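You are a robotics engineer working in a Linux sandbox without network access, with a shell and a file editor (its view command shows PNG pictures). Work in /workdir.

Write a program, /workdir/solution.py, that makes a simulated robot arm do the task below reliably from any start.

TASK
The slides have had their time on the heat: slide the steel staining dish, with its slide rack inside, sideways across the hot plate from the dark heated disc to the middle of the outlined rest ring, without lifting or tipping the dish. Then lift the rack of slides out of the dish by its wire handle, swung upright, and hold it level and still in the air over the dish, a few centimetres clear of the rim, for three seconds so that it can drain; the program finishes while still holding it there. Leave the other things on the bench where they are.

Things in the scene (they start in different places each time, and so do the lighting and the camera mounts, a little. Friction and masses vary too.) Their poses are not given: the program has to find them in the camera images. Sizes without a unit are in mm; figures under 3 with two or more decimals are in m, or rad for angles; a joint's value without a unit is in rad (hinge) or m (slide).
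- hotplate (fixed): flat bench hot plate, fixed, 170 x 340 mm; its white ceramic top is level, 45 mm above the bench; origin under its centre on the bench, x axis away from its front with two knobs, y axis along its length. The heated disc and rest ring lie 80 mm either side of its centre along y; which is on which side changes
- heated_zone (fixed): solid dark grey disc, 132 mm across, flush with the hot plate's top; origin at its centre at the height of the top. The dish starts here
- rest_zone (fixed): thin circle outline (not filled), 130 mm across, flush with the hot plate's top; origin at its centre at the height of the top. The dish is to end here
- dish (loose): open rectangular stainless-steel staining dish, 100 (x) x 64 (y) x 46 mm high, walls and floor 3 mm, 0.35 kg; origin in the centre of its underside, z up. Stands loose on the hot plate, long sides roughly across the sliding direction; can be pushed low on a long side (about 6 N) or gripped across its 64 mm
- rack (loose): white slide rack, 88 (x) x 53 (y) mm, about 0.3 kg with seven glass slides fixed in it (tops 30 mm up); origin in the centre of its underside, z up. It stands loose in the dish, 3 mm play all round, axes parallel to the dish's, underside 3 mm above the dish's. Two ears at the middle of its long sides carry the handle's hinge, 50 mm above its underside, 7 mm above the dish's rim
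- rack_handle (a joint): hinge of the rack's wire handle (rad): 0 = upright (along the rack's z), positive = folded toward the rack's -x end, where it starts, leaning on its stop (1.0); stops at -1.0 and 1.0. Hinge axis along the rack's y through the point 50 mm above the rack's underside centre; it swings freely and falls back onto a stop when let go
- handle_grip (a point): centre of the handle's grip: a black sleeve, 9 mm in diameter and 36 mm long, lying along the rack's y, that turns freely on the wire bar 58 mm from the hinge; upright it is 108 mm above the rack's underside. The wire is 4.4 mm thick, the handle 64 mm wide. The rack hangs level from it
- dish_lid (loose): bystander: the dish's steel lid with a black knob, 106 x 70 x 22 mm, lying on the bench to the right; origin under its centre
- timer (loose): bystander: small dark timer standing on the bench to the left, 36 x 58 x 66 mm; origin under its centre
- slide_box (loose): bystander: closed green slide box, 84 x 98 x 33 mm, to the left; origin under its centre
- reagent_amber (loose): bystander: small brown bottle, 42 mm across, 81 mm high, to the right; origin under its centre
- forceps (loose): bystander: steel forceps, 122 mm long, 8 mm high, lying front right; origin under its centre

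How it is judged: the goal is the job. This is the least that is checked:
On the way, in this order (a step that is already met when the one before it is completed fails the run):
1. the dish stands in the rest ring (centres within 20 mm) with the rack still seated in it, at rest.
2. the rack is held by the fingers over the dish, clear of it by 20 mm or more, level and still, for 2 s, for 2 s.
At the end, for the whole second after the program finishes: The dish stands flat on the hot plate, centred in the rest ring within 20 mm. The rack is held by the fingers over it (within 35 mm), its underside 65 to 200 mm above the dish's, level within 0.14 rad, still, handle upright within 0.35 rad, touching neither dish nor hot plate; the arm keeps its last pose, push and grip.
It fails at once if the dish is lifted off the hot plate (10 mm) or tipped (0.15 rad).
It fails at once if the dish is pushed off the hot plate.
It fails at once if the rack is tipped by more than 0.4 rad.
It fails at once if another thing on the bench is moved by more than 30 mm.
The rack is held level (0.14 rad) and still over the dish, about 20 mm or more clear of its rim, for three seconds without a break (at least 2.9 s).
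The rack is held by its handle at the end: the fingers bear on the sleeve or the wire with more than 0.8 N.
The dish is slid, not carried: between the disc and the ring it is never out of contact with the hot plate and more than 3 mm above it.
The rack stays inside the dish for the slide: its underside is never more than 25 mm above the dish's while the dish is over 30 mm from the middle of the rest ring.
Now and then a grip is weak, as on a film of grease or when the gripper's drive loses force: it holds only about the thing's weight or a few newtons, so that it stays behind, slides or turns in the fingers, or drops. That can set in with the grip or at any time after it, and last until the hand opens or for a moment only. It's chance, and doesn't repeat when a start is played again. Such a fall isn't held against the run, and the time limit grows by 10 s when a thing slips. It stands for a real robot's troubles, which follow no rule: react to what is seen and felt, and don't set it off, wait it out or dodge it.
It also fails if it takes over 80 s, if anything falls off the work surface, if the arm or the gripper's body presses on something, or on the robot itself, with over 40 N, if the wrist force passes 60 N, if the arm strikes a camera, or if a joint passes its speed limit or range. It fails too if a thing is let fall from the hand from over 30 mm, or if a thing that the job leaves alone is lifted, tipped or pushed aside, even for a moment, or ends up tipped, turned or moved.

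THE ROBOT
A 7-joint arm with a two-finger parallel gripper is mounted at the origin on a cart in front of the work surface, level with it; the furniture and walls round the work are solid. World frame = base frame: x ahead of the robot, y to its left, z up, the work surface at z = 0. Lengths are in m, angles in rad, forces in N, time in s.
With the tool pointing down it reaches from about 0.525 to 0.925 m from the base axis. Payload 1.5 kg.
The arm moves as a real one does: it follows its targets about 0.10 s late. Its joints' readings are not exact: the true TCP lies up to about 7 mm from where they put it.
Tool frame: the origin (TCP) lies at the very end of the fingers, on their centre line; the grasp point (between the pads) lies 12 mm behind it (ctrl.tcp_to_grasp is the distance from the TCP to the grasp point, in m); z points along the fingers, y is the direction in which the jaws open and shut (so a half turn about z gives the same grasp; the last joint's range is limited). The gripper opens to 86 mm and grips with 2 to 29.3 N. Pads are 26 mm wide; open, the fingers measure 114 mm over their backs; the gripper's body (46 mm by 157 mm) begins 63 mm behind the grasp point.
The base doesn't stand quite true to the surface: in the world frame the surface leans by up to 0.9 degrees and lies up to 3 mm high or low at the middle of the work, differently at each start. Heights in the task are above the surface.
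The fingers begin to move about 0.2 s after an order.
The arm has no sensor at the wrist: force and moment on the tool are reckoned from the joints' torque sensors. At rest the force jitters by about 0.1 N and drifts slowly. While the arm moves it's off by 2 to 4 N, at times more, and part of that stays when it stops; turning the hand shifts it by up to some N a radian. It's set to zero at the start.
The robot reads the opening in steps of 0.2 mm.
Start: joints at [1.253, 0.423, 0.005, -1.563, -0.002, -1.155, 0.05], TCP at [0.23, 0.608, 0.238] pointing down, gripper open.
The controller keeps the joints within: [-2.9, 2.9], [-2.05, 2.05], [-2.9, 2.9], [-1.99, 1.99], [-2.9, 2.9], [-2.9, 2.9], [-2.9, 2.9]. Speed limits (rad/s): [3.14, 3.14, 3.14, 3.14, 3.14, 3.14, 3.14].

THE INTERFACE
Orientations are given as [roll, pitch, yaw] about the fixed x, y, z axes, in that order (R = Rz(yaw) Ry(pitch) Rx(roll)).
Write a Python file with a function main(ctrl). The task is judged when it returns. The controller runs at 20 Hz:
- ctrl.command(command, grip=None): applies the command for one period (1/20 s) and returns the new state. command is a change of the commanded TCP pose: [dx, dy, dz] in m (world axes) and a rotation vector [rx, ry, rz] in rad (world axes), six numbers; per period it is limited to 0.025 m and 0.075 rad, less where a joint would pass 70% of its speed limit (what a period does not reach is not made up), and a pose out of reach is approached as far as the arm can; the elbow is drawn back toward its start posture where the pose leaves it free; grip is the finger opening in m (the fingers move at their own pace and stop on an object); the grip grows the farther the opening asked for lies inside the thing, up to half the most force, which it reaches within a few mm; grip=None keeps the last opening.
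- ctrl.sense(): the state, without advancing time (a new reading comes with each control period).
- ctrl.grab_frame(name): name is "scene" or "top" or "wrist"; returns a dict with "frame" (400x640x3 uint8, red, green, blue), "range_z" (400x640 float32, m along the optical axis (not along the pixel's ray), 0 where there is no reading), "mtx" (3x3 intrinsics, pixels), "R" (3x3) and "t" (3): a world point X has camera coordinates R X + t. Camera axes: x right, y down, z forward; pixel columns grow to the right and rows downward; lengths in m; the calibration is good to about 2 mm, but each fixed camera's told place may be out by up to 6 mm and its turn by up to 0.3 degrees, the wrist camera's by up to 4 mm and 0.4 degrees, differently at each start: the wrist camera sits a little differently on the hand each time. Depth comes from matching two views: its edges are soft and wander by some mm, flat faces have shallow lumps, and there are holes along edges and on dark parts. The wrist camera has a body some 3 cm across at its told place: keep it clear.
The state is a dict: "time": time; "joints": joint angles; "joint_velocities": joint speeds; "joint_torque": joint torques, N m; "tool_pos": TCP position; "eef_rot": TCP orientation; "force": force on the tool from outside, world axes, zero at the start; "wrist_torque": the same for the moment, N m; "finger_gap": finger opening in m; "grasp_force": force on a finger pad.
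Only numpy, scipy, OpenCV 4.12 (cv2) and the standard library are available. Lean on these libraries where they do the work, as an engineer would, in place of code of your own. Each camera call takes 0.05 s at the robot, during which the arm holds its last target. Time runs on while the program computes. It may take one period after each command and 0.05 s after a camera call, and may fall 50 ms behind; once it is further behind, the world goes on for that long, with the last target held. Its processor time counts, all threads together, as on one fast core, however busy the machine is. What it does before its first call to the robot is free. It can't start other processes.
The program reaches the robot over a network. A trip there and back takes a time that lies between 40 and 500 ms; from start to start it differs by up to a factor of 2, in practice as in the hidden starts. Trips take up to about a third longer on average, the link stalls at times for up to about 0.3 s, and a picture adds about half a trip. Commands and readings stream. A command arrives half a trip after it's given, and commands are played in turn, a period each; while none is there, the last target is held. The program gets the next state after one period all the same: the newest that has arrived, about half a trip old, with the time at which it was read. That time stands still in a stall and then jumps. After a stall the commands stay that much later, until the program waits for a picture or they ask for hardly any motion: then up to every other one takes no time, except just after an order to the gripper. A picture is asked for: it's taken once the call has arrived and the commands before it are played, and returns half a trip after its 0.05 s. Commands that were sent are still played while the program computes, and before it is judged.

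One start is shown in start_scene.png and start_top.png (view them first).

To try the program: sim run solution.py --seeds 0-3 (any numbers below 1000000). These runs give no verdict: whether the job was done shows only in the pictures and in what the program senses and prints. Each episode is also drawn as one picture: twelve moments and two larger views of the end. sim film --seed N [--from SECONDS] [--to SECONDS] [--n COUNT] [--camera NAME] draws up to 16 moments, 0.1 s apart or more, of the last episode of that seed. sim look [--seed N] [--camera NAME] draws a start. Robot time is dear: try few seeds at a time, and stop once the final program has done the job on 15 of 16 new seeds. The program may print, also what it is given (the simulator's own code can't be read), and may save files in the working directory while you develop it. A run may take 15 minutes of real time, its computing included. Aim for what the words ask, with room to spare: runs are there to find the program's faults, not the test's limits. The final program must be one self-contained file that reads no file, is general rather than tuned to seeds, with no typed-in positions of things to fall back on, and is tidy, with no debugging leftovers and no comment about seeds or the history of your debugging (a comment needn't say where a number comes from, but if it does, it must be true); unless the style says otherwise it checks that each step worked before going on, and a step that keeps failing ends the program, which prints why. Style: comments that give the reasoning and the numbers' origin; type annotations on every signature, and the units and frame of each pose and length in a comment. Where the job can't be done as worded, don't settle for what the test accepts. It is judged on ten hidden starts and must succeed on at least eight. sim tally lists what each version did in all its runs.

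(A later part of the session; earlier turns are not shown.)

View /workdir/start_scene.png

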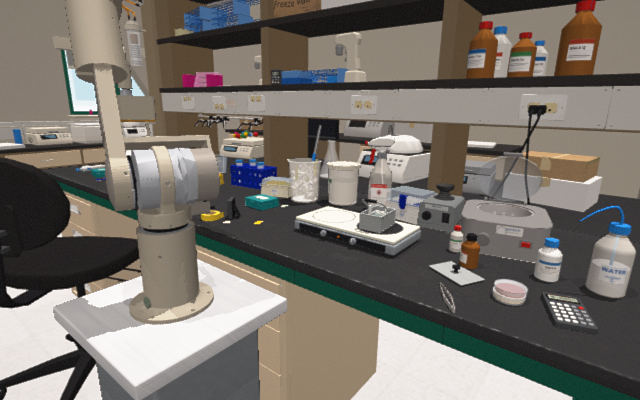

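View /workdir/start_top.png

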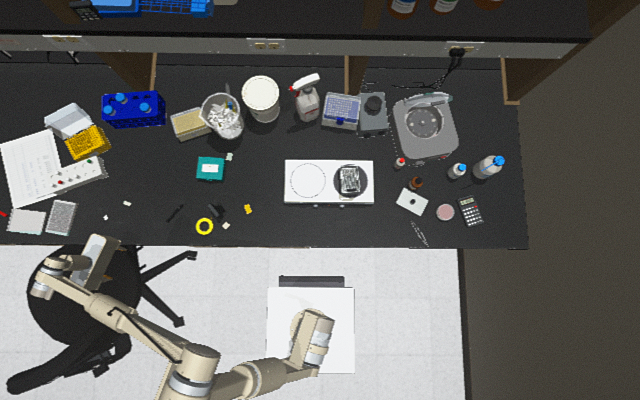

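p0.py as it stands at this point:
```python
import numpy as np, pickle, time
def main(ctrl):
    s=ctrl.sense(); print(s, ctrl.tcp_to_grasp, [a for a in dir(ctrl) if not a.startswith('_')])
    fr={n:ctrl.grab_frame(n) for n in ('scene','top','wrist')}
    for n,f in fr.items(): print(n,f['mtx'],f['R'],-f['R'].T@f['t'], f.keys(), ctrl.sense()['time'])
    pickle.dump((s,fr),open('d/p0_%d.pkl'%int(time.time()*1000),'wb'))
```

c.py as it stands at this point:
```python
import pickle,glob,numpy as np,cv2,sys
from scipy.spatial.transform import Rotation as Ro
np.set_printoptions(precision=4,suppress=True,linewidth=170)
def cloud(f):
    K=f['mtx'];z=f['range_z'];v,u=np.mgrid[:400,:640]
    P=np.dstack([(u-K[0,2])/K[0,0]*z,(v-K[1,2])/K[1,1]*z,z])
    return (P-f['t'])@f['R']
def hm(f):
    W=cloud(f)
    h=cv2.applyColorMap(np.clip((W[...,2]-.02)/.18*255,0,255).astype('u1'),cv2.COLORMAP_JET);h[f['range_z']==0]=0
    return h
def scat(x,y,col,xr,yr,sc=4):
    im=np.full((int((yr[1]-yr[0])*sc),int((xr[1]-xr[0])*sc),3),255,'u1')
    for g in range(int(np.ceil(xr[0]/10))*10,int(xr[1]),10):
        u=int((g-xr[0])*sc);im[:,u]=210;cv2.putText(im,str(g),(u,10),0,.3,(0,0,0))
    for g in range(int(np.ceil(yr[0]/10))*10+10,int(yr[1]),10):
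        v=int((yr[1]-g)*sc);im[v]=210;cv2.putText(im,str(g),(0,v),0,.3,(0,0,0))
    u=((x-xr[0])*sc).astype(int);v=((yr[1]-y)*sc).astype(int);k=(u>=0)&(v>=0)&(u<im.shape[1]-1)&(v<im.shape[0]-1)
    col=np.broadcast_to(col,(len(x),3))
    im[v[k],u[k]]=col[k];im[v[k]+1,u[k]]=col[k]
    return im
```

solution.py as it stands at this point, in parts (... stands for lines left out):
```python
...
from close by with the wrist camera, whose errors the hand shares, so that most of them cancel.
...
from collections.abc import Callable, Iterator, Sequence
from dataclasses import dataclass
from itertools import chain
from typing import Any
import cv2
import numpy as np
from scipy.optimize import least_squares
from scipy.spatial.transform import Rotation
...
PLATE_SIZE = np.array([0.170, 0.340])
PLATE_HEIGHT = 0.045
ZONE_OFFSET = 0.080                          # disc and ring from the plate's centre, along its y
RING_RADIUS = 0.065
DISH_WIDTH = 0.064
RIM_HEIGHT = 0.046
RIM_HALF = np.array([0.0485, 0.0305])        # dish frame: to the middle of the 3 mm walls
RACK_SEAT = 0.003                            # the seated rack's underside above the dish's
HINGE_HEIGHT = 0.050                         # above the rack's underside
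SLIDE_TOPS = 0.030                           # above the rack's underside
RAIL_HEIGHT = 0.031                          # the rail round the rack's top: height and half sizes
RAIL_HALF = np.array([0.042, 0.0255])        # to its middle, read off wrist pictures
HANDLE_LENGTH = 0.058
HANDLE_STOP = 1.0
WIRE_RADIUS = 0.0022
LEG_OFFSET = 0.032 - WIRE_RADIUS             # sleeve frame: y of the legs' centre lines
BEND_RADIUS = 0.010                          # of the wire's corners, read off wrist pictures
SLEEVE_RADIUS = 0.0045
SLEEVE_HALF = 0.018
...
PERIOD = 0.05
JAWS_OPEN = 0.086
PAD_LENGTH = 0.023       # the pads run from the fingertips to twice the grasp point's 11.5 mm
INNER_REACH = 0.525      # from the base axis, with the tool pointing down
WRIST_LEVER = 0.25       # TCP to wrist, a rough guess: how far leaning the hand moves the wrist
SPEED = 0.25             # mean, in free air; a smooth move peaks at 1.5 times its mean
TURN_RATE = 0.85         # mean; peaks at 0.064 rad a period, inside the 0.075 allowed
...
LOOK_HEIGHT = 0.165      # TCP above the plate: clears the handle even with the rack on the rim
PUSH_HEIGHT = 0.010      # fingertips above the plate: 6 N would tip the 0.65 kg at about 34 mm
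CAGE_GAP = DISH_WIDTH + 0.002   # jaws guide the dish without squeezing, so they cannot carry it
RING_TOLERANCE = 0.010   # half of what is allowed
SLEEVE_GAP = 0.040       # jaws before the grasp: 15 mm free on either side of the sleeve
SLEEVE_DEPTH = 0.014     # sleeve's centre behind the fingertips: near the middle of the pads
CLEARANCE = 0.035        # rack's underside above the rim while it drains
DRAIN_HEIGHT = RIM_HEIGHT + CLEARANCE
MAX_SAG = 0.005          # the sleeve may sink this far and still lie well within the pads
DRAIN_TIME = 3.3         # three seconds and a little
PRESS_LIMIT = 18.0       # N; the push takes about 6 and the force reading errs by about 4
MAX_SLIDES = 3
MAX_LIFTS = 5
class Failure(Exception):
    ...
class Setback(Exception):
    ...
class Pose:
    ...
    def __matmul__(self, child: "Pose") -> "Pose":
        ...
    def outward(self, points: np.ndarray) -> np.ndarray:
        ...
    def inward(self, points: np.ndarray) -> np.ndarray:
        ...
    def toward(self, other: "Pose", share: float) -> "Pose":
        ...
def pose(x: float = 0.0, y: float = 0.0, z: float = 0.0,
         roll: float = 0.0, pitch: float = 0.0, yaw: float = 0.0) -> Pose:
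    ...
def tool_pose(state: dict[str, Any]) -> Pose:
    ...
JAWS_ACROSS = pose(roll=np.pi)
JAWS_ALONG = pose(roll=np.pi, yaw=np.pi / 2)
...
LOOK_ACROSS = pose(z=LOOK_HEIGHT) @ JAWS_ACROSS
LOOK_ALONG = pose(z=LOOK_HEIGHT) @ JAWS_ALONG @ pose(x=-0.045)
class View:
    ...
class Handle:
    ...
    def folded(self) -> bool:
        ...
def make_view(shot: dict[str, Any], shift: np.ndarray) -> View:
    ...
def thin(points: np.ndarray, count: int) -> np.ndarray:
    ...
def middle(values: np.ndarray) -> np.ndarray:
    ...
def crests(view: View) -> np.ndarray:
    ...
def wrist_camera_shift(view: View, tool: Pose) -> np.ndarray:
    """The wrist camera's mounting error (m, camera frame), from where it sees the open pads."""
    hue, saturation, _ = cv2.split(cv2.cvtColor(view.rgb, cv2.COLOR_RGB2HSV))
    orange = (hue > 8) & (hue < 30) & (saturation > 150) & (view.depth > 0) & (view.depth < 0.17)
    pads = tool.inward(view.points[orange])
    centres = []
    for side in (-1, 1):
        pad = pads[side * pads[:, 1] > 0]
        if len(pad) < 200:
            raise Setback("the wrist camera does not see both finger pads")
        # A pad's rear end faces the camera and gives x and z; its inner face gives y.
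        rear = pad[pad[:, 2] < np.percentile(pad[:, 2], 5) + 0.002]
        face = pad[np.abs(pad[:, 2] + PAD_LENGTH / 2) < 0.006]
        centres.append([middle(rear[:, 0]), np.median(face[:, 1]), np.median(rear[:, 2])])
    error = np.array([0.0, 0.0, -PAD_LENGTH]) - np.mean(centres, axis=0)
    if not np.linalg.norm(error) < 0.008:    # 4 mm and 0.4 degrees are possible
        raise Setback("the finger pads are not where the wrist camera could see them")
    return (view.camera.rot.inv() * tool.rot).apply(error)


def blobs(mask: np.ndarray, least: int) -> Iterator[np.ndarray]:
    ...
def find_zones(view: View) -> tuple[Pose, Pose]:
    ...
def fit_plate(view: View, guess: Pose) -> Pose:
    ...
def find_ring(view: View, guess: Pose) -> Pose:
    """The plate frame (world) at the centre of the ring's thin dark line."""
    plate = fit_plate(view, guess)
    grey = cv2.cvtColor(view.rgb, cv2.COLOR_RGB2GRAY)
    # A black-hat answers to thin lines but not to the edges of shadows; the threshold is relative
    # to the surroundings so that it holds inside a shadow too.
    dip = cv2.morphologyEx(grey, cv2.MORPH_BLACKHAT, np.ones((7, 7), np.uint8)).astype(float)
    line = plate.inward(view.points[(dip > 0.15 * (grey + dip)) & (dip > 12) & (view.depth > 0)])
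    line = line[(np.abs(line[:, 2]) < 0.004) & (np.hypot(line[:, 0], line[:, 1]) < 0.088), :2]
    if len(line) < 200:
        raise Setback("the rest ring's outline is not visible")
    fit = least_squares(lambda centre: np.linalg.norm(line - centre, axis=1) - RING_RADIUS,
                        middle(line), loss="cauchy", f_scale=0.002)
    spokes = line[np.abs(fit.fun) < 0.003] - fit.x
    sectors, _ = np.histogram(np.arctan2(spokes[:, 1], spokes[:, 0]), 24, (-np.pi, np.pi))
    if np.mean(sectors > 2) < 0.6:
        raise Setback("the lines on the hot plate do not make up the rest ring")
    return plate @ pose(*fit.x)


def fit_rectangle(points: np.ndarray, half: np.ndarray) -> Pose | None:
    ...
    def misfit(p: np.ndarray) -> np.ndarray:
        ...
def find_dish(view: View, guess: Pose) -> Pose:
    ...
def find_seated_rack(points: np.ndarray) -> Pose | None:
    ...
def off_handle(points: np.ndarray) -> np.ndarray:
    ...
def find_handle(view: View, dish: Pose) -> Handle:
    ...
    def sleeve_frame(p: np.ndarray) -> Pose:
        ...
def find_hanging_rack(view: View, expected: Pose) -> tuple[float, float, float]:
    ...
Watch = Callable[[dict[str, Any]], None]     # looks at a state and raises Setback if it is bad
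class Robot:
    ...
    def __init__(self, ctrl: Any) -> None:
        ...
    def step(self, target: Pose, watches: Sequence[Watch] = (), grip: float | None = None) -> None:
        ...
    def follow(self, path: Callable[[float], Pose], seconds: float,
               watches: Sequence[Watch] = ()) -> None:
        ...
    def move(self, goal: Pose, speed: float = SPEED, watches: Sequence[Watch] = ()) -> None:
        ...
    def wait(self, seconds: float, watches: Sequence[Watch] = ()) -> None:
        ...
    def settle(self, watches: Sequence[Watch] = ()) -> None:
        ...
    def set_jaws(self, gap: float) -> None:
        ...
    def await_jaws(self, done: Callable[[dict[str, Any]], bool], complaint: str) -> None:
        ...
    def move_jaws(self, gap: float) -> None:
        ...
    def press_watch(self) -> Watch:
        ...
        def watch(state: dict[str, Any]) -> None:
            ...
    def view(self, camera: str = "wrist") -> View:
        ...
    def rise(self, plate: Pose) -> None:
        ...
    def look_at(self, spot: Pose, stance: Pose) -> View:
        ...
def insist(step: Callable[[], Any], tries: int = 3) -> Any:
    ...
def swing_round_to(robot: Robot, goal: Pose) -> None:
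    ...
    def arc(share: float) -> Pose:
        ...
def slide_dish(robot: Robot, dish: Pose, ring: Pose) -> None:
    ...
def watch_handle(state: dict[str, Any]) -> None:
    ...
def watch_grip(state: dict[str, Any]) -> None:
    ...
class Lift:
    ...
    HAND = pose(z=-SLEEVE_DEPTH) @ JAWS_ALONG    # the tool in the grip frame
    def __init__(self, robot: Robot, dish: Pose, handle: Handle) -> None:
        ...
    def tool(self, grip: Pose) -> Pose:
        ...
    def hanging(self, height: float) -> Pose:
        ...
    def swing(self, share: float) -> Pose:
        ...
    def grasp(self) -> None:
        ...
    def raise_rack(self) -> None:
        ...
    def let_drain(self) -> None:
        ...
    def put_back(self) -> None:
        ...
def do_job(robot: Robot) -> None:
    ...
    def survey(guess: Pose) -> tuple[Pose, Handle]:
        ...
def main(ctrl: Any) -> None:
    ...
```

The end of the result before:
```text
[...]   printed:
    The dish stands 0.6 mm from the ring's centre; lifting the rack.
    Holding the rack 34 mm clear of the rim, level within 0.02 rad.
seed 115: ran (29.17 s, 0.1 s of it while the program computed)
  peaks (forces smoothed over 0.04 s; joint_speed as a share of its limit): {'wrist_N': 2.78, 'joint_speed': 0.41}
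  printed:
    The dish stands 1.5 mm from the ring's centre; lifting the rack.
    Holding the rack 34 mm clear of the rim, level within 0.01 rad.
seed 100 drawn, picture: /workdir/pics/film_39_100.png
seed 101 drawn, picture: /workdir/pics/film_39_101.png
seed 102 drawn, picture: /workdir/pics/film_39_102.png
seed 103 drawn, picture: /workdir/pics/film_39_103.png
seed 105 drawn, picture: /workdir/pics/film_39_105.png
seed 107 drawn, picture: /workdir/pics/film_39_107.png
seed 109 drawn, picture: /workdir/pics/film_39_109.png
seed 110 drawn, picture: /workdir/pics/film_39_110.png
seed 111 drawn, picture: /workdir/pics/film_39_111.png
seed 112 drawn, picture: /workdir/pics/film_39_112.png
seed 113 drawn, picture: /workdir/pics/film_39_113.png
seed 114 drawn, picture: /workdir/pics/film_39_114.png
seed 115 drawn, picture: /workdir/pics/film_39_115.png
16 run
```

```bash
cd /workdir; rm d/p0_*; sim run p0.py --seeds 104,106,108 | grep -c ran; cat > v7.py <<'E'
from c import *
import solution as S
ims=[]
L=[pickle.load(open(p,'rb')) for p in sorted(glob.glob('d/p0*'))];L=[(s,f['wrist']) for s,f in L]
L+=[(lambda x:(x[0][2],x[0][1]))(pickle.load(open(p,'rb'))[1]) for p in sorted(glob.glob('d/r_*'))[:2]]
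for s,f in L:
    v=S.make_view(f,np.zeros(3));T=S.tool_pose(s).inward(v.points);hsv=cv2.cvtColor(v.rgb,cv2.COLOR_RGB2HSV)
    for sd in(-1,1):
        pad=(v.depth>0)&(abs(T[...,2]+.012)<.007)&(abs(sd*T[...,1]-.043)<.005)&(abs(T[...,0])<.007)
        fin=(v.depth>0)&(abs(T[...,2]+.04)<.01)&(abs(sd*T[...,1]-.048)<.01)&(abs(T[...,0])<.015)
        print(pad.sum(),np.percentile(hsv[pad],[5,50,95],axis=0).T.ravel(),np.percentile(hsv[fin],[5,50,95],axis=0).T.ravel())
    ims.append(cv2.resize(np.hstack([f['frame'][210:350,130:460,::-1],hm(f)[210:350,130:460]]),None,fx=2,fy=2))
cv2.imwrite('v.png',np.vstack(ims))
E
python3 v7.py
```

View /workdir/v.png

```text
12
432 [ 15.  17.  19.  94. 112. 130.  97. 109. 122.] [ 15.    21.    26.15  30.    38.    47.    82.    96.   119.  ]
266 [ 15.  17.  19. 103. 115. 129.  87.  91.  97.] [ 16.  20.  25.  36.  46.  57.  82.  94. 115.]
474 [ 15.  17.  18. 107. 118. 131. 107. 115. 122.] [ 16.  21.  26.  29.  36.  42.  97. 106. 111.]
277 [ 16.   17.   19.  116.  125.  135.   99.8 103.  107. ] [ 16.  21.  25.  33.  42.  51.  98. 104. 108.]
403 [ 15.  16.  18. 101. 115. 130. 108. 119. 130.] [ 13.  18.  24.  29.  36.  43.  91. 108. 115.]
289 [ 14.   16.   18.   80.4 100.  115.   93.   98.  105. ] [ 13.  17.  23.  32.  43.  54.  84.  96. 104.]
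430 [ 16.    18.    19.   132.   145.   157.    93.   100.   107.55] [16. 21. 28. 33. 41. 49. 86. 93. 97.]
267 [ 16.  18.  19. 149. 162. 177.  90.  94.  98.] [ 17.  21.  26.  37.  44.  52.  85. 102. 121.]
439 [ 18.   19.   21.  196.9 221.  253.   75.  102.  156.1] [ 13.  18.  24.  36.  46.  55.  66.  85. 129.]
280 [ 17.    19.    21.   178.95 213.5  255.    64.    69.    72.  ] [14. 19. 25. 35. 45. 55. 66. 82. 87.]
```

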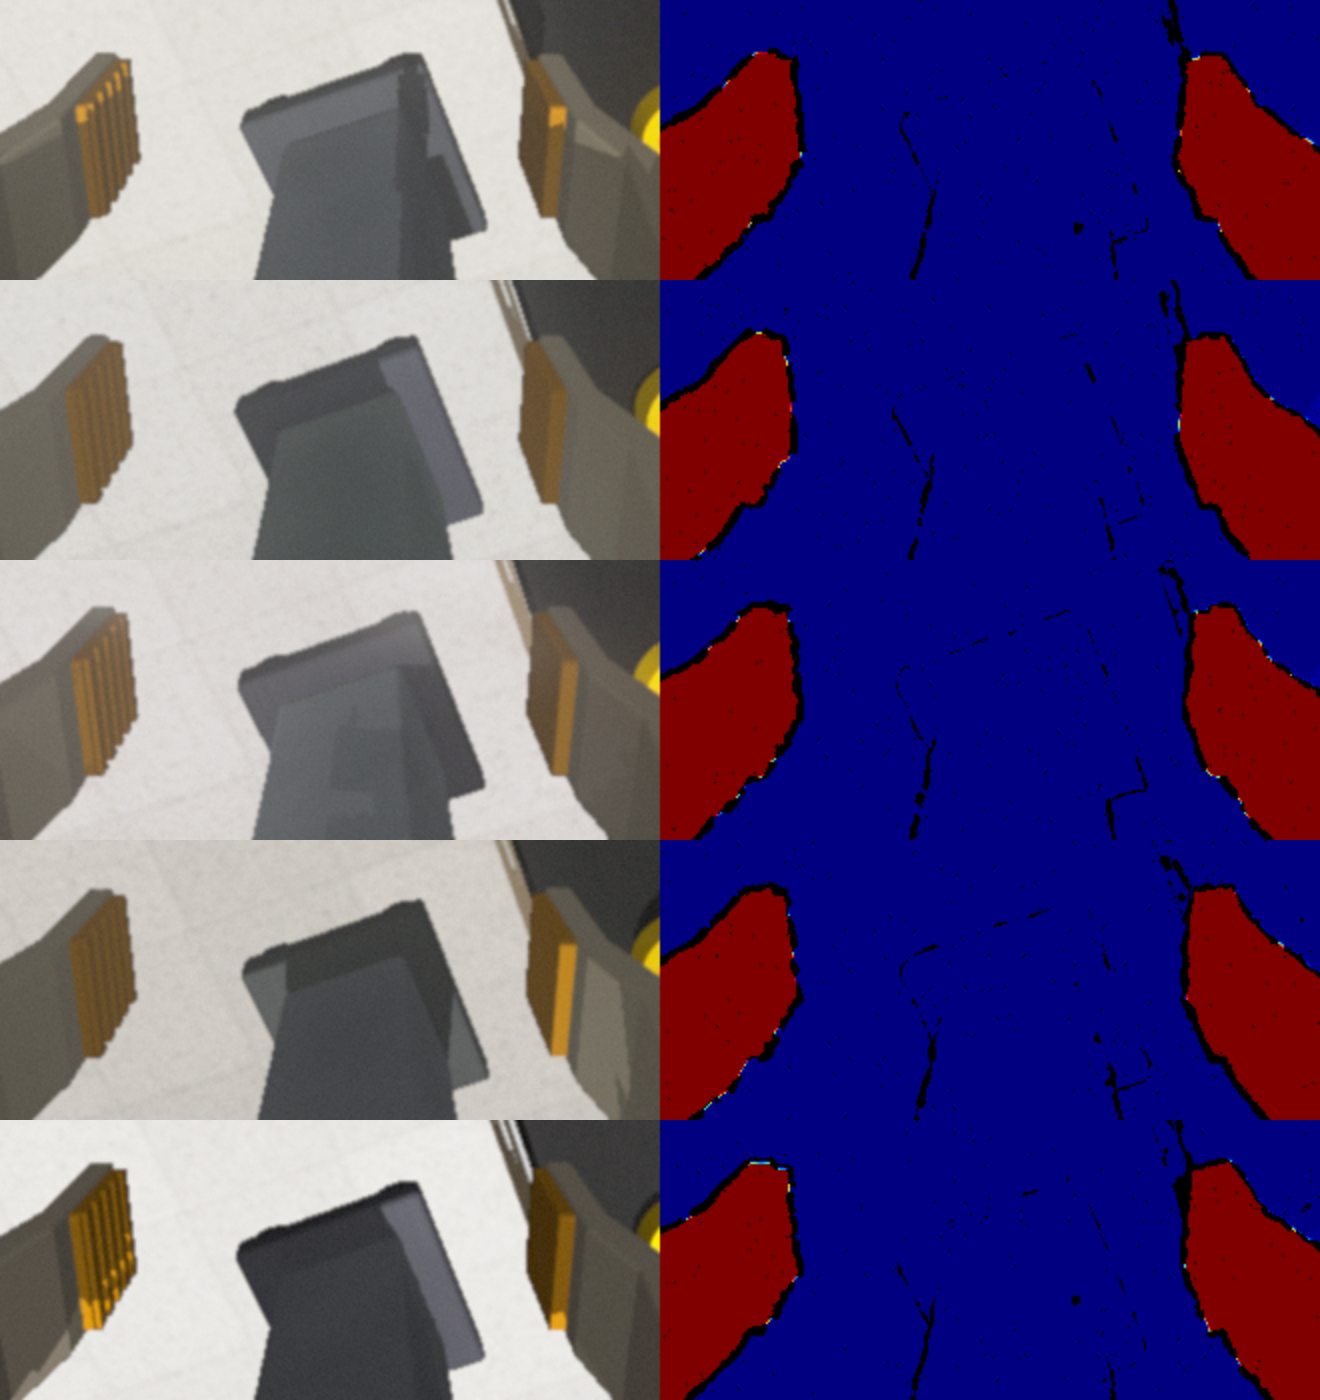

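```bash
cd /workdir; cp solution.py old.py; python3 - <<'E'
s=open('solution.py').read()
i=s.index('    hue, saturation, _');j=s.index('    centres = []')
s=s[:i]+'''    points = tool.inward(view.points)
    fingers = (view.depth > 0) & (np.abs(points - [0, 0, -0.02]) < [0.025, 0.06, 0.03]).all(axis=2)
    # The orange pads are more saturated than the grey fingers, by an amount that glare changes.
    saturation = cv2.cvtColor(cv2.medianBlur(view.rgb, 3), cv2.COLOR_RGB2HSV)[..., 1]
    split, _ = cv2.threshold(saturation[fingers], 0, 255, cv2.THRESH_OTSU)
    pads = points[fingers & (saturation > split)]
'''+s[j:]
s=s.replace('''        rear = pad[pad[:, 2] < np.percentile(pad[:, 2], 5) + 0.002]
''','''        rear = pad[np.abs(pad[:, 2] - np.percentile(pad[:, 2], 10)) < 0.002]
''').replace("(dip > 0.15 * (grey + dip)) & (dip > 12)","(dip > 0.08 * (grey + dip)) & (dip > 12)")
open('solution.py','w').write(s)
E
cat > t3.py <<'E'
from c import *
import solution as S, old as O
rng=np.random.default_rng(0)
def veil(f,a,g=1):
    f=dict(f);f['frame']=np.clip(g*(f['frame']*(1-a)+a*230)+rng.normal(0,2.5,f['frame'].shape),0,255).astype('u1');return f
def tr(fn):
    try:return fn()*1e3
    except (S.Setback,O.Setback) as e:return 'FAIL'
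L=[pickle.load(open(p,'rb')) for p in sorted(glob.glob('d/p0*'))];L=[(s,f['wrist']) for s,f in L]
R=[pickle.load(open(p,'rb')) for p in sorted(glob.glob('d/r_*'))]
L+=[(x[1][0][2],x[1][0][1]) for x in R]
for s,f in L:
    print(tr(lambda:O.wrist_camera_shift(O.make_view(f,np.zeros(3)),O.tool_pose(s))),*[tr(lambda:S.wrist_camera_shift(S.make_view(veil(f,a,g),np.zeros(3)),S.tool_pose(s))) for a,g in((0,1),(.2,1),(.35,1),(0,.5))])
for log,fr,res in R:
    n,k,a=[r for r in res if r[0]=='find_ring'][0];g0=S.Pose(a[0][0],Ro.from_quat(a[0][1]))
    print(*[tr(lambda:S.find_ring(S.make_view(veil(fr[k][1],a,g),np.zeros(3)),g0).pos[:2]) for a,g in((0,1),(.3,1),(.5,1),(.7,1),(0,.5),(0,1.5))])
E
python3 t3.py
```

```text
FAIL [ 0.4808 -0.882  -2.6959] [ 0.4801 -0.9103 -2.7038] [ 0.4809 -0.9095 -2.6972] [ 0.4821 -0.954  -2.7049]
FAIL [ 1.0793 -1.0536  0.6008] [ 1.0793 -1.0305  0.6017] [ 1.0792 -1.0704  0.5911] [ 1.0787 -1.0305  0.6002]
FAIL [-0.5874  1.3813  1.7414] [-0.5863  1.3735  1.7309] [-0.5863  1.3732  1.7452] [-0.581   1.3626  1.752 ]
[-0.3568  0.9908  2.3147] [-0.3182  1.1305  2.3085] [-0.3178  1.1552  2.3144] [-0.3161  1.1303  2.3121] [-0.3182  1.1326  2.3151]
[-0.1629  2.2934  1.5865] [-0.1632  2.3066  1.5276] [-0.1622  2.2941  1.523 ] [-0.1622  2.2511  1.5128] [-0.164   2.2836  1.5222]
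[-0.5487  0.5716 -1.2231] [-0.549   0.5641 -1.2678] [-0.5489  0.5572 -1.2585] [-0.5489  0.5691 -1.255 ] [-0.5479  0.5647 -1.2673]
[-0.5603 -0.3588  2.8363] [-0.5598 -0.4045  2.7748] [-0.5587 -0.4068  2.7683] [-0.558  -0.4033  2.7707] [-0.5582 -0.4074  2.7786]
[ 567.5401 -118.2791] [ 567.5643 -118.2959] [ 567.5939 -118.3006] [ 567.5604 -118.3015] [ 567.5554 -118.2993] [ 567.4004 -118.1987]
[545.3169 141.5241] [545.3561 141.4948] [545.3792 141.4868] [545.3017 141.4969] [545.3222 141.4896] [545.2981 141.5214]
[ 565.9856 -146.6617] [ 566.0365 -146.7394] [ 566.0547 -146.7606] [ 566.0376 -146.7254] [ 566.0219 -146.7276] [ 565.9865 -146.6554]
[549.0188   3.208 ] [549.0482   3.1796] [549.072    3.1944] [549.0042   3.1843] [549.0299   3.2117] [549.0149   3.2405]
```

```bash
cd /workdir; sim run solution.py --seeds 104,106,108 | grep -v drawn; sim run solution.py --seeds 200-215
```

```text
seed 104: ran (29.35 s, 0.11 s of it while the program computed)
  peaks (forces smoothed over 0.04 s; joint_speed as a share of its limit): {'wrist_N': 2.99, 'joint_speed': 0.41}
  printed:
    The dish stands 1.5 mm from the ring's centre; lifting the rack.
    Holding the rack 34 mm clear of the rim, level within 0.01 rad.
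seed 106: ran (30.33 s, 0.09 s of it while the program computed)
  peaks (forces smoothed over 0.04 s; joint_speed as a share of its limit): {'wrist_N': 2.71, 'joint_speed': 0.41}
  printed:
    The dish stands 0.4 mm from the ring's centre; lifting the rack.
    Holding the rack 34 mm clear of the rim, level within 0.01 rad.
seed 108: ran (28.98 s, 0.08 s of it while the program computed)
  peaks (forces smoothed over 0.04 s; joint_speed as a share of its limit): {'wrist_N': 3.71, 'joint_speed': 0.41}
  printed:
    The dish stands 0.3 mm from the ring's centre; lifting the rack.
    Holding the rack 34 mm clear of the rim, level within 0.02 rad.
3 run
seed 200: ran (29.35 s, 0.12 s of it while the program computed)
  peaks (forces smoothed over 0.04 s; joint_speed as a share of its limit): {'wrist_N': 3.84, 'joint_speed': 0.41}
  printed:
    The dish stands 0.6 mm from the ring's centre; lifting the rack.
    Holding the rack 34 mm clear of the rim, level within 0.01 rad.
seed 201: ran (29.89 s, 0.1 s of it while the program computed)
  peaks (forces smoothed over 0.04 s; joint_speed as a share of its limit): {'wrist_N': 3.47, 'joint_speed': 0.4}
  printed:
    The dish stands 2.2 mm from the ring's centre; lifting the rack.
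    Holding the rack 35 mm clear of the rim, level within 0.00 rad.
seed 202: ran (30.1 s, 0.06 s of it while the program computed)
  peaks (forces smoothed over 0.04 s; joint_speed as a share of its limit): {'wrist_N': 4.0, 'joint_speed': 0.41}
  printed:
    The dish stands 1.6 mm from the ring's centre; lifting the rack.
    Holding the rack 34 mm clear of the rim, level within 0.01 rad.
seed 203: ran (29.57 s, 0.09 s of it while the program computed)
  peaks (forces smoothed over 0.04 s; joint_speed as a share of its limit): {'wrist_N': 3.71, 'joint_speed': 0.4}
  printed:
    The dish stands 0.7 mm from the ring's centre; lifting the rack.
    Holding the rack 34 mm clear of the rim, level within 0.02 rad.
seed 204: ran (29.99 s, 0.13 s of it while the program computed)
  peaks (forces smoothed over 0.04 s; joint_speed as a share of its limit): {'wrist_N': 3.05, 'joint_speed': 0.41}
  printed:
    The dish stands 1.6 mm from the ring's centre; lifting the rack.
    Holding the rack 34 mm clear of the rim, level within 0.01 rad.
seed 205: ran (30.33 s, 0.13 s of it while the program computed)
  peaks (forces smoothed over 0.04 s; joint_speed as a share of its limit): {'wrist_N': 2.88, 'joint_speed': 0.41}
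  printed:
    The dish stands 1.2 mm from the ring's centre; lifting the rack.
    Holding the rack 35 mm clear of the rim, level within 0.01 rad.
seed 206: ran (28.38 s, 0.12 s of it while the program computed)
  peaks (forces smoothed over 0.04 s; joint_speed as a share of its limit): {'wrist_N': 3.52, 'joint_speed': 0.41}
  printed:
    The dish stands 1.5 mm from the ring's centre; lifting the rack.
    Holding the rack 35 mm clear of the rim, level within 0.02 rad.
seed 207: ran (30.02 s, 0.07 s of it while the program computed)
  peaks (forces smoothed over 0.04 s; joint_speed as a share of its limit): {'wrist_N': 3.57, 'joint_speed': 0.41}
  printed:
    The dish stands 0.1 mm from the ring's centre; lifting the rack.
    Holding the rack 35 mm clear of the rim, level within 0.02 rad.
seed 208: ran (28.69 s, 0.13 s of it while the program computed)
  peaks (forces smoothed over 0.04 s; joint_speed as a share of its limit): {'wrist_N': 3.54, 'joint_speed': 0.41}
  printed:
    The dish stands 0.6 mm from the ring's centre; lifting the rack.
    Holding the rack 35 mm clear of the rim, level within 0.00 rad.
seed 209: ran (29.89 s, 0.12 s of it while the program computed)
  peaks (forces smoothed over 0.04 s; joint_speed as a share of its limit): {'wrist_N': 3.65, 'joint_speed': 0.41}
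  printed:
    The dish stands 0.6 mm from the ring's centre; lifting the rack.
    Holding the rack 34 mm clear of the rim, level within 0.02 rad.
seed 210: ran (29.58 s, 0.13 s of it while the program computed)
  peaks (forces smoothed over 0.04 s; joint_speed as a share of its limit): {'wrist_N': 3.23, 'joint_speed': 0.41}
  printed:
    The dish stands 1.0 mm from the ring's centre; lifting the rack.
    Holding the rack 35 mm clear of the rim, level within 0.01 rad.
seed 211: ran (30.62 s, 0.13 s of it while the program computed)
  peaks (forces smoothed over 0.04 s; joint_speed as a share of its limit): {'wrist_N': 3.26, 'joint_speed': 0.41}
  printed:
    The dish stands 1.9 mm from the ring's centre; lifting the rack.
    Holding the rack 34 mm clear of the rim, level within 0.01 rad.
seed 212: ran (30.2 s, 0.07 s of it while the program computed)
  peaks (forces smoothed over 0.04 s; joint_speed as a share of its limit): {'wrist_N': 3.77, 'joint_speed': 0.41}
  printed:
    The dish stands 2.5 mm from the ring's centre; lifting the rack.
    Holding the rack 35 mm clear of the rim, level within 0.02 rad.
seed 213: ran (28.75 s, 0.06 s of it while the program computed)
  peaks (forces smoothed over 0.04 s; joint_speed as a share of its limit): {'wrist_N': 3.18, 'joint_speed': 0.41}
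  printed:
    The dish stands 1.1 mm from the ring's centre; lifting the rack.
    Holding the rack 34 mm clear of the rim, level within 0.02 rad.
seed 214: ran (29.61 s, 0.1 s of it while the program computed)
  peaks (forces smoothed over 0.04 s; joint_speed as a share of its limit): {'wrist_N': 3.05, 'joint_speed': 0.4}
  printed:
    The dish stands 3.4 mm from the ring's centre; lifting the rack.
    Holding the rack 34 mm clear of the rim, level within 0.02 rad.
seed 215: ran (30.25 s, 0.12 s of it while the program computed)
  peaks (forces smoothed over 0.04 s; joint_speed as a share of its limit): {'wrist_N': 2.85, 'joint_speed': 0.41}
  printed:
    The dish stands 2.1 mm from the ring's centre; lifting the rack.
    Holding the rack 34 mm clear of the rim, level within 0.01 rad.
seed 200 drawn, picture: /workdir/pics/film_61_200.png
seed 201 drawn, picture: /workdir/pics/film_61_201.png
seed 202 drawn, picture: /workdir/pics/film_61_202.png
seed 203 drawn, picture: /workdir/pics/film_61_203.png
seed 204 drawn, picture: /workdir/pics/film_61_204.png
seed 205 drawn, picture: /workdir/pics/film_61_205.png
seed 206 drawn, picture: /workdir/pics/film_61_206.png
seed 207 drawn, picture: /workdir/pics/film_61_207.png
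seed 208 drawn, picture: /workdir/pics/film_61_208.png
seed 209 drawn, picture: /workdir/pics/film_61_209.png
seed 210 drawn, picture: /workdir/pics/film_61_210.png
seed 211 drawn, picture: /workdir/pics/film_61_211.png
seed 212 drawn, picture: /workdir/pics/film_61_212.png
seed 213 drawn, picture: /workdir/pics/film_61_213.png
seed 214 drawn, picture: /workdir/pics/film_61_214.png
seed 215 drawn, picture: /workdir/pics/film_61_215.png
16 run
```

```bash
cd /workdir; python3 -c "
import cv2,numpy as np
im=[cv2.resize(cv2.imread('pics/film_61_%d.png'%s)[675:1125,:600],None,fx=.75,fy=.75,interpolation=cv2.INTER_AREA) for s in range(200,216)]
cv2.imwrite('v.png',np.vstack([np.hstack(im[i:i+4]) for i in (0,4,8,12)]))"; sim tally; sed -n '1,/^def find_zones/p' solution.py | sed -n '14,70p;150,190p'; grep -nE "open\(|seed|pickle" solution.py
```

View /workdir/v.png

View /workdir/pics/film_61_214.png

```text
versions 1-5: 16 runs
version 6, inj_weak.py: 1 runs, on seeds 20; peak wrist force 12 N, highest fall 0 mm, largest shift of a thing to be left alone 0 mm
version 7, inj_far.py: 1 runs, on seeds 21; peak wrist force 4 N, highest fall 0 mm, largest shift of a thing to be left alone 0 mm
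version 8, inj_drop.py: 1 runs, on seeds 22; peak wrist force 5 N, highest fall 61 mm, largest shift of a thing to be left alone 0 mm
version 9, inj_rim.py: 1 runs, on seeds 23; peak wrist force 3 N, highest fall 10 mm, largest shift of a thing to be left alone 0 mm
version 10, inj_miss.py: 1 runs, on seeds 24; peak wrist force 3 N, highest fall 0 mm, largest shift of a thing to be left alone 0 mm
version 11, inj_weak.py: 1 runs, on seeds 20; peak wrist force 3 N, highest fall 0 mm, largest shift of a thing to be left alone 0 mm
version 12, inj_far.py: 1 runs, on seeds 21; peak wrist force 4 N, highest fall 0 mm, largest shift of a thing to be left alone 0 mm
version 13, inj_drop.py: 1 runs, on seeds 22; peak wrist force 4 N, highest fall 61 mm, largest shift of a thing to be left alone 0 mm
version 14, inj_rim.py: 1 runs, on seeds 23; peak wrist force 3 N, highest fall 7 mm, largest shift of a thing to be left alone 0 mm
version 15, p3.py: 1 runs, on seeds 0; peak wrist force 1 N, highest fall 0 mm, largest shift of a thing to be left alone 0 mm
version 16, solution.py: 16 runs, on seeds 100-115; peak wrist force 4 N, highest fall 0 mm, largest shift of a thing to be left alone 0 mm
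version 17, solution.py as it stands: 19 runs, on seeds 104,106,108,200-215; peak wrist force 4 N, highest fall 0 mm, largest shift of a thing to be left alone 0 mm
from collections.abc import Callable, Iterator, Sequence
from dataclasses import dataclass
from itertools import chain
from typing import Any

import cv2
import numpy as np
from scipy.optimize import least_squares
from scipy.spatial.transform import Rotation

# ---- The things (m, rad) ----
PLATE_SIZE = np.array([0.170, 0.340])
PLATE_HEIGHT = 0.045
ZONE_OFFSET = 0.080                          # disc and ring from the plate's centre, along its y
RING_RADIUS = 0.065
DISH_WIDTH = 0.064
RIM_HEIGHT = 0.046
RIM_HALF = np.array([0.0485, 0.0305])        # dish frame: to the middle of the 3 mm walls
RACK_SEAT = 0.003                            # the seated rack's underside above the dish's
HINGE_HEIGHT = 0.050                         # above the rack's underside
SLIDE_TOPS = 0.030                           # above the rack's underside
RAIL_HEIGHT = 0.031                          # the rail round the rack's top: height and half sizes
RAIL_HALF = np.array([0.042, 0.0255])        # to its middle, read off wrist pictures
HANDLE_LENGTH = 0.058
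HANDLE_STOP = 1.0
WIRE_RADIUS = 0.0022
LEG_OFFSET = 0.032 - WIRE_RADIUS             # sleeve frame: y of the legs' centre lines
BEND_RADIUS = 0.010                          # of the wire's corners, read off wrist pictures
SLEEVE_RADIUS = 0.0045
SLEEVE_HALF = 0.018

# ---- The robot ----
PERIOD = 0.05
JAWS_OPEN = 0.086
PAD_LENGTH = 0.023       # the pads run from the fingertips to twice the grasp point's 11.5 mm
INNER_REACH = 0.525      # from the base axis, with the tool pointing down
WRIST_LEVER = 0.25       # TCP to wrist, a rough guess: how far leaning the hand moves the wrist
SPEED = 0.25             # mean, in free air; a smooth move peaks at 1.5 times its mean
TURN_RATE = 0.85         # mean; peaks at 0.064 rad a period, inside the 0.075 allowed

# ---- The plan ----
LOOK_HEIGHT = 0.165      # TCP above the plate: clears the handle even with the rack on the rim
PUSH_HEIGHT = 0.010      # fingertips above the plate: 6 N would tip the 0.65 kg at about 34 mm
CAGE_GAP = DISH_WIDTH + 0.002   # jaws guide the dish without squeezing, so they cannot carry it
RING_TOLERANCE = 0.010   # half of what is allowed
SLEEVE_GAP = 0.040       # jaws before the grasp: 15 mm free on either side of the sleeve
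SLEEVE_DEPTH = 0.014     # sleeve's centre behind the fingertips: near the middle of the pads
CLEARANCE = 0.035        # rack's underside above the rim while it drains
DRAIN_HEIGHT = RIM_HEIGHT + CLEARANCE
MAX_SAG = 0.005          # the sleeve may sink this far and still lie well within the pads
DRAIN_TIME = 3.3         # three seconds and a little
PRESS_LIMIT = 18.0       # N; the push takes about 6 and the force reading errs by about 4
MAX_SLIDES = 3
MAX_LIFTS = 5


class Failure(Exception):
    camera = Pose(shot["R"].T @ (shift - shot["t"]), Rotation.from_matrix(shot["R"].T))
    return View(shot["frame"], depth, camera.outward(local), camera)


def thin(points: np.ndarray, count: int) -> np.ndarray:
    """An even sample of about count points, to keep a fit quick."""
    return points[::max(1, len(points) // count)]


def middle(values: np.ndarray) -> np.ndarray:
    """The midpoint of the values' extent, ignoring strays."""
    return np.percentile(values, [2, 98], axis=0).mean(axis=0)


def crests(view: View) -> np.ndarray:
    """Mask of pixels on the near side of things, without the hand.

    Depth is smeared from each edge toward the background, so only pixels about as near as their
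    nearest neighbour are real. The fingertips are 0.15 m from the wrist camera; what lies round
    them in the picture is smeared too.
    """
    depth = np.where(view.depth > 0, view.depth, 9.0).astype(np.float32)
    hand = cv2.dilate((depth < 0.155).astype(np.uint8), np.ones((9, 9), np.uint8)) > 0
    return (view.depth > 0) & ~hand & (depth - cv2.erode(depth, np.ones((5, 5), np.uint8)) < 0.004)


def wrist_camera_shift(view: View, tool: Pose) -> np.ndarray:
    """The wrist camera's mounting error (m, camera frame), from where it sees the open pads."""
    points = tool.inward(view.points)
    fingers = (view.depth > 0) & (np.abs(points - [0, 0, -0.02]) < [0.025, 0.06, 0.03]).all(axis=2)
    # The orange pads are more saturated than the grey fingers, by an amount that glare changes.
    saturation = cv2.cvtColor(cv2.medianBlur(view.rgb, 3), cv2.COLOR_RGB2HSV)[..., 1]
    split, _ = cv2.threshold(saturation[fingers], 0, 255, cv2.THRESH_OTSU)
    pads = points[fingers & (saturation > split)]
    centres = []
    for side in (-1, 1):
        pad = pads[side * pads[:, 1] > 0]
        if len(pad) < 200:
            raise Setback("the wrist camera does not see both finger pads")
        # A pad's rear end faces the camera and gives x and z; its inner face gives y.
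        rear = pad[np.abs(pad[:, 2] - np.percentile(pad[:, 2], 10)) < 0.002]
```

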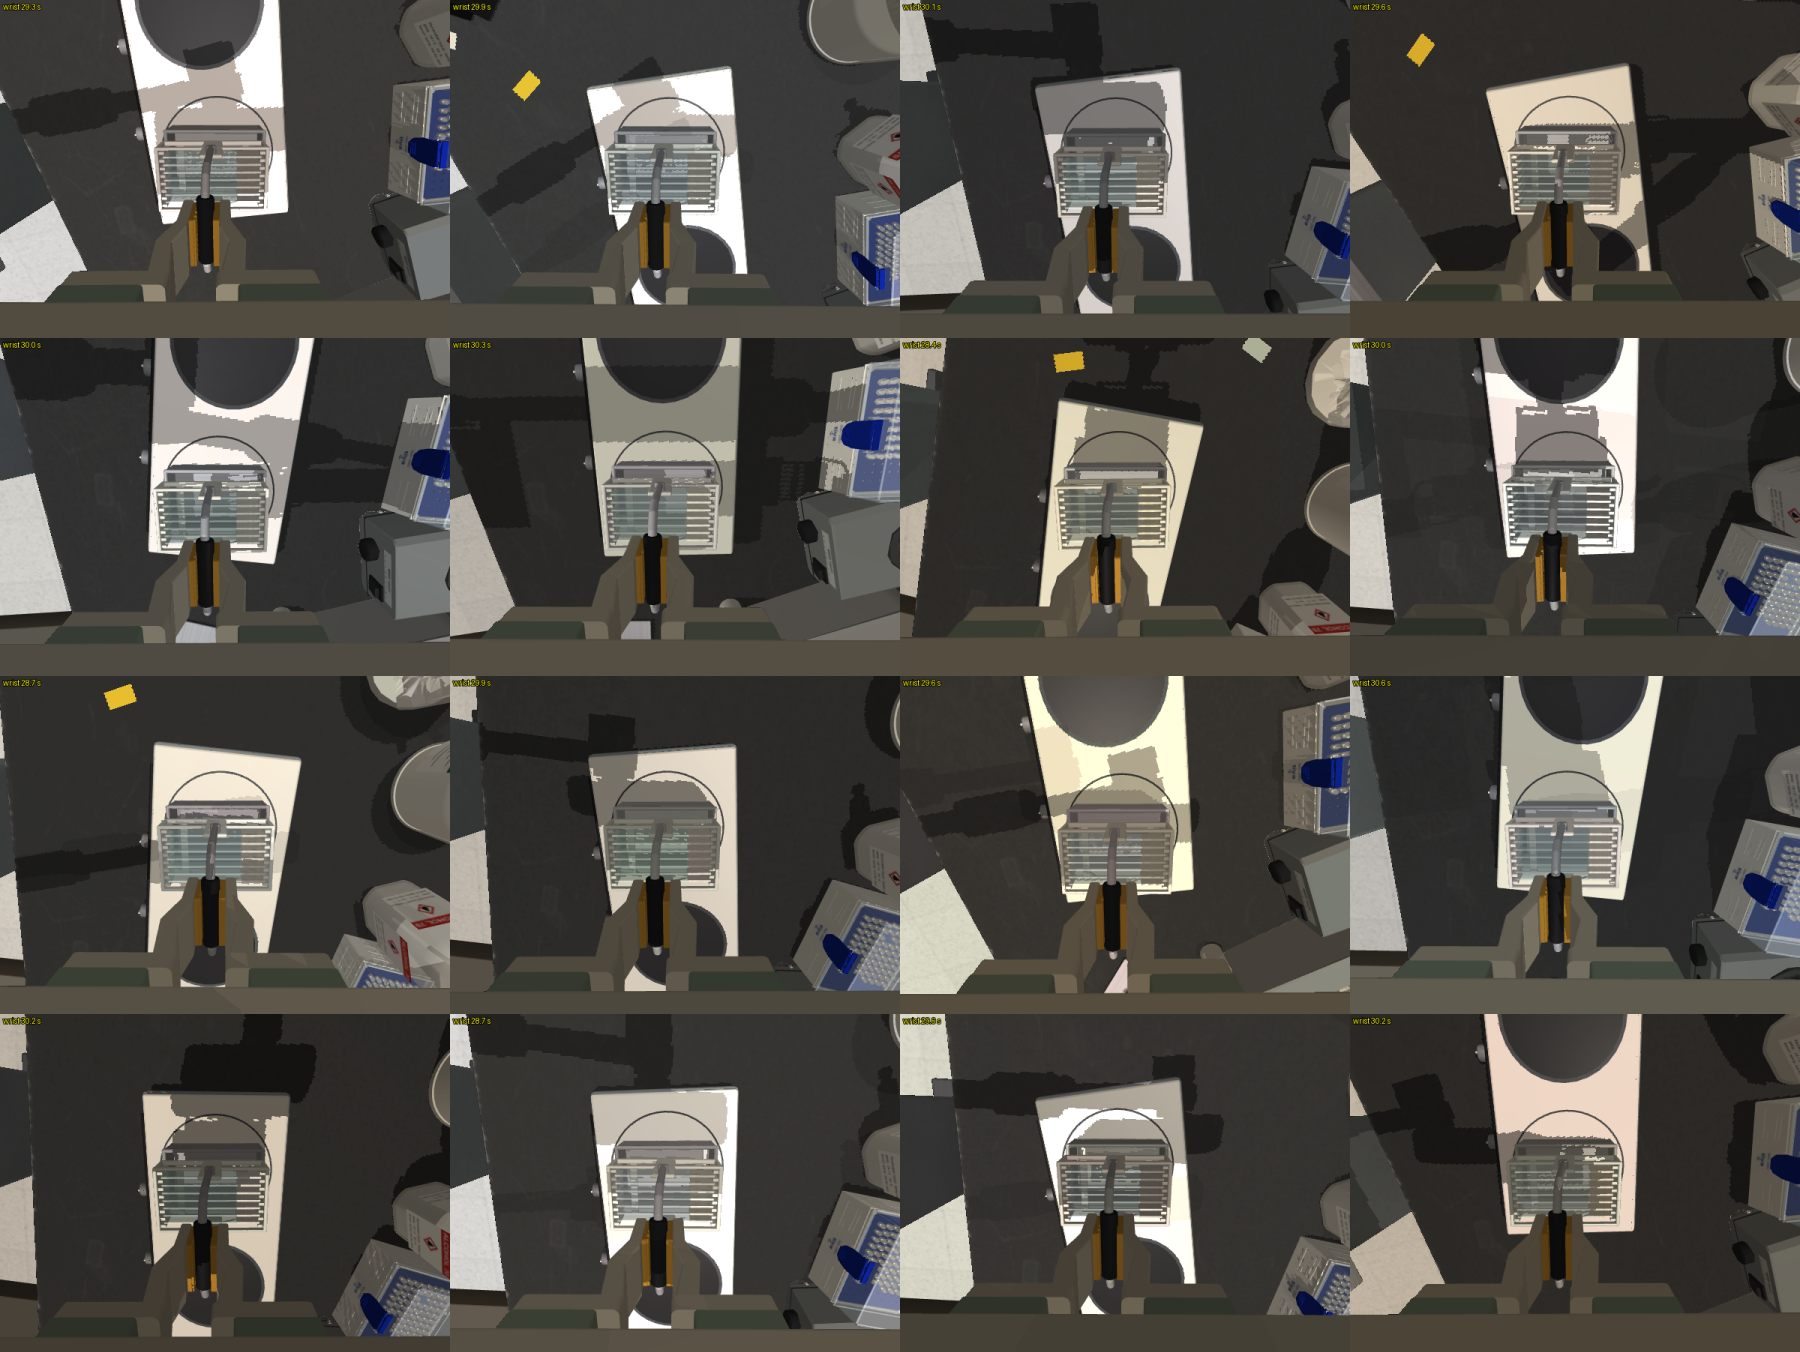

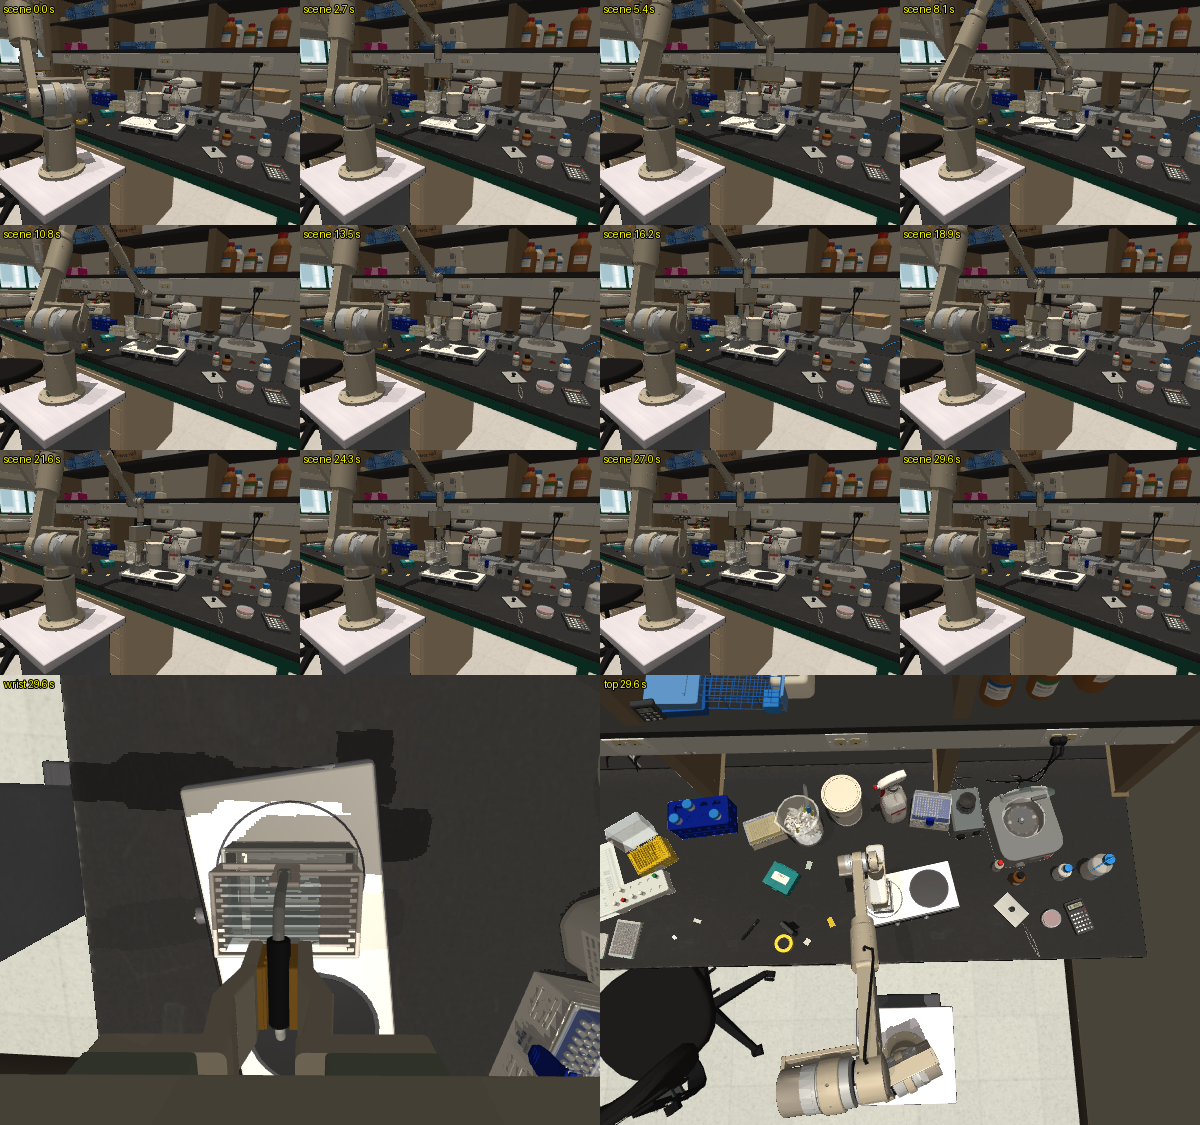

